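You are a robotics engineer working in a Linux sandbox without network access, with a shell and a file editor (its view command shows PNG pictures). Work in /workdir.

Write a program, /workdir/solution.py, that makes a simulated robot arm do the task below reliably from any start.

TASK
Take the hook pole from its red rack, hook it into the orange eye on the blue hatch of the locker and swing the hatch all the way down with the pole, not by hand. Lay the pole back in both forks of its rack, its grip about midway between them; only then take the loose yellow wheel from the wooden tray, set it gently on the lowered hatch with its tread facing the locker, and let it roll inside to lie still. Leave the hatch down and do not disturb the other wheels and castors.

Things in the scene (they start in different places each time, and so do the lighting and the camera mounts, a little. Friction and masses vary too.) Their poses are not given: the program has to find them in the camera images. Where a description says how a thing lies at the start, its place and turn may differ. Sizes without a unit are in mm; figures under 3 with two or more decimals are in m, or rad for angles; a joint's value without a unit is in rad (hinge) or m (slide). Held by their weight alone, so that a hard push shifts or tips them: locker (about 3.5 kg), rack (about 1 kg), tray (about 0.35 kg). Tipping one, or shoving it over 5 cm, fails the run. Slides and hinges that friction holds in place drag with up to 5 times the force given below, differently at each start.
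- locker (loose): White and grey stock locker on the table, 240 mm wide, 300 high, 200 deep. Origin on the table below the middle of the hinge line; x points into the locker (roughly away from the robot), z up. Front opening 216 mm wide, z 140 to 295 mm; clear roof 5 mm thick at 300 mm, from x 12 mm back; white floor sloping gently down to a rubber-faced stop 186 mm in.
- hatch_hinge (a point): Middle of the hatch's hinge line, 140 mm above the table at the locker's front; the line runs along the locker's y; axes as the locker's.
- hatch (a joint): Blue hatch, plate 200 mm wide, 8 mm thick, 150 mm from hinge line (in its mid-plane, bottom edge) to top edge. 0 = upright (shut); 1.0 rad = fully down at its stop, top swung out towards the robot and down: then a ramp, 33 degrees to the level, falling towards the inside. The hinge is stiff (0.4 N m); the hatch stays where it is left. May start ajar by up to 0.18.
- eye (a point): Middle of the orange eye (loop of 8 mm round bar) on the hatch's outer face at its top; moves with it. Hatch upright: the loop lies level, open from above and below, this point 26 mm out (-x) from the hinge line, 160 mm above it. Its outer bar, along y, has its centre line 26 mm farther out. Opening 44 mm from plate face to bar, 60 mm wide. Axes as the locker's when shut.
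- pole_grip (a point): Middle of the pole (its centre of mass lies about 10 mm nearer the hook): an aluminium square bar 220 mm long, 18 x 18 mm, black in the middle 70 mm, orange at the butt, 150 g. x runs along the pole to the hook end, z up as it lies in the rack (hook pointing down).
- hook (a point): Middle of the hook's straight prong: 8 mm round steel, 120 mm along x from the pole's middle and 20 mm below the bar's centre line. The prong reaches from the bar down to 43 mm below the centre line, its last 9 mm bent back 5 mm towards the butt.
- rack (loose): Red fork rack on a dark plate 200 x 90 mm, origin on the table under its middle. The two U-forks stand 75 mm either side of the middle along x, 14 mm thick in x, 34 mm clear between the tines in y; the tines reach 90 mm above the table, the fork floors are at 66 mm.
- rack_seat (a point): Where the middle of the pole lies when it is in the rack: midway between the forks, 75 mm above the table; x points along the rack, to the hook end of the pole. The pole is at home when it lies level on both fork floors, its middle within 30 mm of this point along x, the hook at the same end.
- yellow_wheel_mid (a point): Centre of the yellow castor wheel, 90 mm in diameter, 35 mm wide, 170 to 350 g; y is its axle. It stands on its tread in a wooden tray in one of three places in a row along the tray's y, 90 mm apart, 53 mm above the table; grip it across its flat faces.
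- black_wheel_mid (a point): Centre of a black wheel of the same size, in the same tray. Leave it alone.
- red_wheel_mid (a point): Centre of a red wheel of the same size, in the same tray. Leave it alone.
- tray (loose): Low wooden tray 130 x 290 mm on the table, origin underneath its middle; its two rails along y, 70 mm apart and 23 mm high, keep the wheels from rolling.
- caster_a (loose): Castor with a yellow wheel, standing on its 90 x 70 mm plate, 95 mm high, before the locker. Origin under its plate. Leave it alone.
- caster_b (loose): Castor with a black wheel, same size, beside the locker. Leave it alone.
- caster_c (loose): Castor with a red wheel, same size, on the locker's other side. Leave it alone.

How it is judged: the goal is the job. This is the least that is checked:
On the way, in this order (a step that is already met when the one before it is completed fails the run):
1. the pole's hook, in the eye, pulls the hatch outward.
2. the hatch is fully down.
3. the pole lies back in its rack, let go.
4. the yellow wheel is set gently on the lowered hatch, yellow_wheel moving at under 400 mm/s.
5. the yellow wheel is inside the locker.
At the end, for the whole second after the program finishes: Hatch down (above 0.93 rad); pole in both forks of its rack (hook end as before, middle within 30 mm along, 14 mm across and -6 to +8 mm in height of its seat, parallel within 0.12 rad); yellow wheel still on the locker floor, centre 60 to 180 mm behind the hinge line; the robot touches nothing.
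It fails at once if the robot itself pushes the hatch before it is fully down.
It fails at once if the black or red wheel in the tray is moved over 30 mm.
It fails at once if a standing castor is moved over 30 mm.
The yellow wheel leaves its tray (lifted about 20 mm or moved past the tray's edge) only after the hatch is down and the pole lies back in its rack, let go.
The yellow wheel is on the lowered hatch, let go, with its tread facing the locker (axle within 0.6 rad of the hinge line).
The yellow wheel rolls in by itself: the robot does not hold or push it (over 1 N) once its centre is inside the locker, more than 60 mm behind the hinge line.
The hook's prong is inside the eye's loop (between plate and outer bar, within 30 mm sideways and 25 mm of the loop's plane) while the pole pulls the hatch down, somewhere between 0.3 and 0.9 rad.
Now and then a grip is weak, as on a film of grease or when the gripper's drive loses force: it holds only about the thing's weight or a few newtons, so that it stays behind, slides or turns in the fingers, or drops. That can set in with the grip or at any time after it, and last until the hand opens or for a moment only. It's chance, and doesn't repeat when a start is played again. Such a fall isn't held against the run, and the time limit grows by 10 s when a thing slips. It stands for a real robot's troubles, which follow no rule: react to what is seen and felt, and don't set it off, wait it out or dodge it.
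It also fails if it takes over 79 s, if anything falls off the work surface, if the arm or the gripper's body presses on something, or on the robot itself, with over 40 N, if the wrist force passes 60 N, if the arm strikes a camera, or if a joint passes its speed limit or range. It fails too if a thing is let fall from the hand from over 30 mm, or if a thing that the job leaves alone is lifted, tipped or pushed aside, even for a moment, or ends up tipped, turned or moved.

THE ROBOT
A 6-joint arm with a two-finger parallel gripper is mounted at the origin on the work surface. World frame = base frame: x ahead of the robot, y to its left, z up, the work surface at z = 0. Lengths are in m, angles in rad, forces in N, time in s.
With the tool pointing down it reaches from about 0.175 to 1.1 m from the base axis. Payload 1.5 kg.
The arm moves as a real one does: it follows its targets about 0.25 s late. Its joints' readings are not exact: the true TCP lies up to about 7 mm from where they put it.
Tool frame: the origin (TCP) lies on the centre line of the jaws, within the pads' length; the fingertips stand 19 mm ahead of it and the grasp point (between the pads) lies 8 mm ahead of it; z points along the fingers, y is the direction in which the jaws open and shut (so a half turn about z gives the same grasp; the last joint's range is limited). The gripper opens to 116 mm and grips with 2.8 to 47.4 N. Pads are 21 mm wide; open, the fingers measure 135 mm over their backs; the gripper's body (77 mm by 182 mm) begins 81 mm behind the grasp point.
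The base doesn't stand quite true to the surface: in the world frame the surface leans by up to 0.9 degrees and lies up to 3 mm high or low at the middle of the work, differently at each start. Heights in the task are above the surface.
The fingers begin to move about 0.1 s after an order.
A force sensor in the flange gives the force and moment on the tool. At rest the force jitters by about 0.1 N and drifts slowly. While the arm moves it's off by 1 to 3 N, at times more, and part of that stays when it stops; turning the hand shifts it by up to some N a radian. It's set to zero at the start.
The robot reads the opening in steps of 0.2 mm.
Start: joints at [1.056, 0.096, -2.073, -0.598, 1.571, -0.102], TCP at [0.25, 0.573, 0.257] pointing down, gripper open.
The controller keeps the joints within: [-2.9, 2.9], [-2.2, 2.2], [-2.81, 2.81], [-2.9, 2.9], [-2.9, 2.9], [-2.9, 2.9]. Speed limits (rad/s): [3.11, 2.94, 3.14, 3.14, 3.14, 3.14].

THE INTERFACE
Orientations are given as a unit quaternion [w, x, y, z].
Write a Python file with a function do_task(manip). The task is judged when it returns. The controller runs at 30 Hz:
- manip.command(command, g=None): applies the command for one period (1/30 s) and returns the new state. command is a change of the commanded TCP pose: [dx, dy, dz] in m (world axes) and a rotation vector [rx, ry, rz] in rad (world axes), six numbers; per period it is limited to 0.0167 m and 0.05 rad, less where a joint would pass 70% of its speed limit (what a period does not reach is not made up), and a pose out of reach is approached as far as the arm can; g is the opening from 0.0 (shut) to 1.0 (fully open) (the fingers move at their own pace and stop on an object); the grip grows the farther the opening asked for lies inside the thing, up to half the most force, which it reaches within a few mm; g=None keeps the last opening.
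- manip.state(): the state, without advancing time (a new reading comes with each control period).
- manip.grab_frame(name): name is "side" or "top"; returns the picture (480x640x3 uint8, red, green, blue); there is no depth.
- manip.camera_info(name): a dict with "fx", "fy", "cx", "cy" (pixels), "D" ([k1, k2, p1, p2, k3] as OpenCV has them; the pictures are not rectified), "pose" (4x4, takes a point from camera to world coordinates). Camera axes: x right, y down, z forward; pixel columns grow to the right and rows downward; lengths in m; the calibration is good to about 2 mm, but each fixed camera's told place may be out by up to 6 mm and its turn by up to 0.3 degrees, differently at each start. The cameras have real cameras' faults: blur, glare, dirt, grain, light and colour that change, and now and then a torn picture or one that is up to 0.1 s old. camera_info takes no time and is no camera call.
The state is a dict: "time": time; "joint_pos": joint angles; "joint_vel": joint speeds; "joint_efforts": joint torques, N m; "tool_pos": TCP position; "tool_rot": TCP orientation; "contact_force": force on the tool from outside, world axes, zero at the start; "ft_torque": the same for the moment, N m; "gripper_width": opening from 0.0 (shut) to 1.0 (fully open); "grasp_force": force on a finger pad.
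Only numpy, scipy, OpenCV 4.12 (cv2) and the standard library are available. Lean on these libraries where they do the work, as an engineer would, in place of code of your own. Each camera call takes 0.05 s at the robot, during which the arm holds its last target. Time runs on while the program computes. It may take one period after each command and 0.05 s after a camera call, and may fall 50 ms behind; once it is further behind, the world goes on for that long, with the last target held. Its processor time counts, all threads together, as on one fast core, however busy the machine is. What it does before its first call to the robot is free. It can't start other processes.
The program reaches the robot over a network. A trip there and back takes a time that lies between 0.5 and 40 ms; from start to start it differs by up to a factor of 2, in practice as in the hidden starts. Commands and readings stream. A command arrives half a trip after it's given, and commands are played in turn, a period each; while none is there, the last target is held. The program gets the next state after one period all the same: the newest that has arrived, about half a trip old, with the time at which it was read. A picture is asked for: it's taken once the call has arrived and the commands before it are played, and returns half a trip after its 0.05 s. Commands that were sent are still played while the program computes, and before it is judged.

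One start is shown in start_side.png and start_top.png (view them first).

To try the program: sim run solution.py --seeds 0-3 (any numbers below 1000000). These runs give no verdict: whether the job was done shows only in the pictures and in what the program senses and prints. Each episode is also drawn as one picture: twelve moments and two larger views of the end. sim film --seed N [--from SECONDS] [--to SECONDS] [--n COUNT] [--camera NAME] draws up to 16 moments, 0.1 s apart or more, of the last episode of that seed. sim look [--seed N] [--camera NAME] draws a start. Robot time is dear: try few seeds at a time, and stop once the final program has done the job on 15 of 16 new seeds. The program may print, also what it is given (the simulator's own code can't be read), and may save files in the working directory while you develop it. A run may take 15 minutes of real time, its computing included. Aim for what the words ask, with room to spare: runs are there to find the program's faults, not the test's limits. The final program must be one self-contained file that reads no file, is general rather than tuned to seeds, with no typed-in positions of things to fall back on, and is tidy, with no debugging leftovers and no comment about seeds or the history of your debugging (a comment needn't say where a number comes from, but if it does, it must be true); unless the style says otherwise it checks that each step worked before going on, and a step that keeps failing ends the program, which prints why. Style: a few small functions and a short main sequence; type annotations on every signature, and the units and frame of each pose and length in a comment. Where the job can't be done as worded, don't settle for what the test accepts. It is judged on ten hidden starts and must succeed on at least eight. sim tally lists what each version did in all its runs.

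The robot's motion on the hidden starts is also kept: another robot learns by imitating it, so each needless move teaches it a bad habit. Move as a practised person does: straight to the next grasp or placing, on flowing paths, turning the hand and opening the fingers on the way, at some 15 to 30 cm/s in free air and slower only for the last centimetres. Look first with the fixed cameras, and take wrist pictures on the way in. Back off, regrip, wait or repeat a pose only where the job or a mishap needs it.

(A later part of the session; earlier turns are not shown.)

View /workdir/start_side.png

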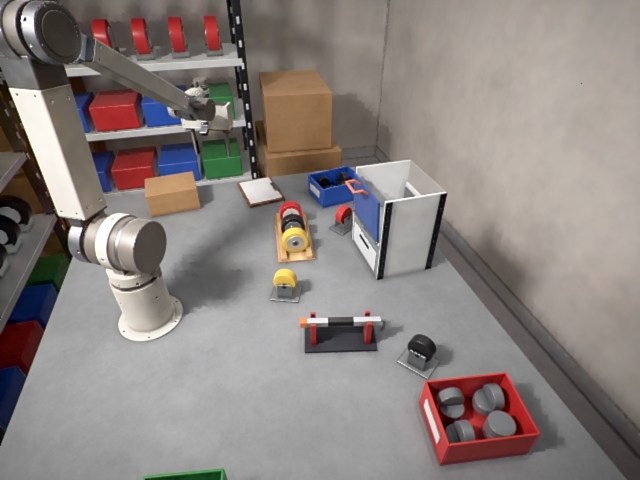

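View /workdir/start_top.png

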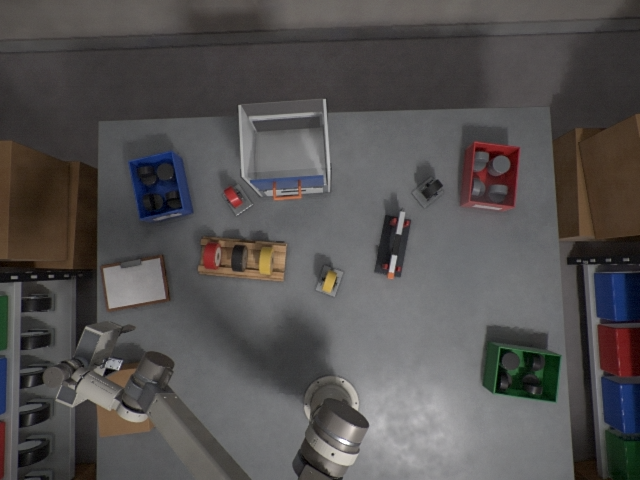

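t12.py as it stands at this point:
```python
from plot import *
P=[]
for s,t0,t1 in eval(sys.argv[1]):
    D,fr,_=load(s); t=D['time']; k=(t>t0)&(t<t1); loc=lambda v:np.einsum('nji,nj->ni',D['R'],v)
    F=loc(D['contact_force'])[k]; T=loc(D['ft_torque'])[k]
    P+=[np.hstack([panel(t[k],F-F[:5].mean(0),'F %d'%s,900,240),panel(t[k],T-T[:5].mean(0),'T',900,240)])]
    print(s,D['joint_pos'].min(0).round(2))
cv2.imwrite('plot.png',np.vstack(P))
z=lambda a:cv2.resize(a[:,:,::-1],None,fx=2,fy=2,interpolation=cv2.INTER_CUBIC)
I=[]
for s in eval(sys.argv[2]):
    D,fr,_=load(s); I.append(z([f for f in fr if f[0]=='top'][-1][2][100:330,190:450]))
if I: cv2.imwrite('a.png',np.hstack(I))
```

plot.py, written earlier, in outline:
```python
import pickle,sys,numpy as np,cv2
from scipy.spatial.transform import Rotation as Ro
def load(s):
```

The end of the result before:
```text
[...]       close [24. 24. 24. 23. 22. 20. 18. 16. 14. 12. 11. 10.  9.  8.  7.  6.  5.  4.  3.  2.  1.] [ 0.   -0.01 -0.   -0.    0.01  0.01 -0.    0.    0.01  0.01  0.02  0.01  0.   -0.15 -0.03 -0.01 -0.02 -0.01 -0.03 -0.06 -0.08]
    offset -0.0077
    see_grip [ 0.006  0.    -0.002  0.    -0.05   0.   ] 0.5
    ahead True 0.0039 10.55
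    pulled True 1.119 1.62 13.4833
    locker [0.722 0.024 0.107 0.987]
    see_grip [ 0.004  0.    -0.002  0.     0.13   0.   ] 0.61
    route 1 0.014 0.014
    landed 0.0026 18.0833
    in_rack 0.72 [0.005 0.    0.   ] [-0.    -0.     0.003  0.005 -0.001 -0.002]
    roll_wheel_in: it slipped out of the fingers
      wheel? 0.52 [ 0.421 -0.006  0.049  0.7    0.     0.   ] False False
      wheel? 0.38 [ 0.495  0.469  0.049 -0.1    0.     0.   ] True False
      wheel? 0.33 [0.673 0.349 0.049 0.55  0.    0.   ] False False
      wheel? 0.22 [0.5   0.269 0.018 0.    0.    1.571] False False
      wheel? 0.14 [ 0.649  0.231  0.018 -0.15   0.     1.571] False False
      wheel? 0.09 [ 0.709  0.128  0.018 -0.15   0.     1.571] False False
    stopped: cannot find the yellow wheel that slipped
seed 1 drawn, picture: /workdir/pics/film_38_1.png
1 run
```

```bash
cd /workdir; cp logs/s1.pkl logs/sslip.pkl; python3 t12.py "[(11,7.8,13),(17,9,14),(18,10,15),(19,9.2,14.5),(1,10,15),(1,23,25.5)]" "[]"; python3 - <<'E'
from plot import *
D,fr,_=load(1); t=D['time']
for k in np.flatnonzero((t>23.2)&(t<25.5))[::3]: print('%.2f'%t[k],D['tool_pos'][k].round(3),round(D['gripper_width'][k]*116,1),round(D['grasp_force'][k],1))
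z=lambda a:cv2.resize(a[:,:,::-1],None,fx=4,fy=4,interpolation=cv2.INTER_CUBIC)
cv2.imwrite('a.png',np.hstack([z(fr[-4][2][170:340,110:310]),z(fr[-1][2][130:300,200:400])]))
E
```

View /workdir/plot.png

View /workdir/a.png

```text
11 [-0.71 -0.49 -2.7  -1.25  1.54 -0.65]
17 [-0.73 -0.42 -2.74 -1.57  1.55 -0.8 ]
18 [-0.97 -0.73 -2.75 -1.34  1.43 -0.96]
19 [-0.63 -0.4  -2.62 -1.31  1.44 -0.53]
1 [-0.71 -0.39 -2.64 -1.33  1.49 -0.72]
1 [-0.71 -0.39 -2.64 -1.33  1.49 -0.72]
23.27 [0.496 0.456 0.063] 66.9 0.0
23.37 [0.496 0.456 0.062] 54.0 0.0
23.47 [0.496 0.456 0.062] 41.0 0.0
23.57 [0.496 0.456 0.062] 35.0 23.7
23.67 [0.496 0.456 0.062] 35.0 23.7
23.77 [0.496 0.456 0.062] 35.0 9.2
23.87 [0.496 0.456 0.062] 35.0 8.4
23.97 [0.496 0.456 0.064] 35.0 8.4
24.07 [0.495 0.455 0.072] 35.0 8.4
24.17 [0.495 0.455 0.086] 35.0 8.4
24.27 [0.494 0.454 0.104] 35.0 8.4
24.37 [0.492 0.453 0.124] 17.9 0.0
24.47 [0.492 0.452 0.144] 2.3 0.0
24.57 [0.494 0.452 0.148] 0.4 0.0
24.67 [0.494 0.452 0.138] 4.0 0.0
24.77 [0.494 0.452 0.126] 15.8 0.0
24.87 [0.494 0.452 0.121] 28.7 0.0
24.97 [0.494 0.452 0.12 ] 41.8 0.0
25.07 [0.494 0.452 0.12 ] 54.7 0.0
25.17 [0.493 0.451 0.125] 66.9 0.0
25.27 [0.491 0.451 0.136] 69.5 0.0
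25.37 [0.49  0.45  0.154] 69.9 0.0
25.47 [0.483 0.445 0.171] 69.9 0.0
```

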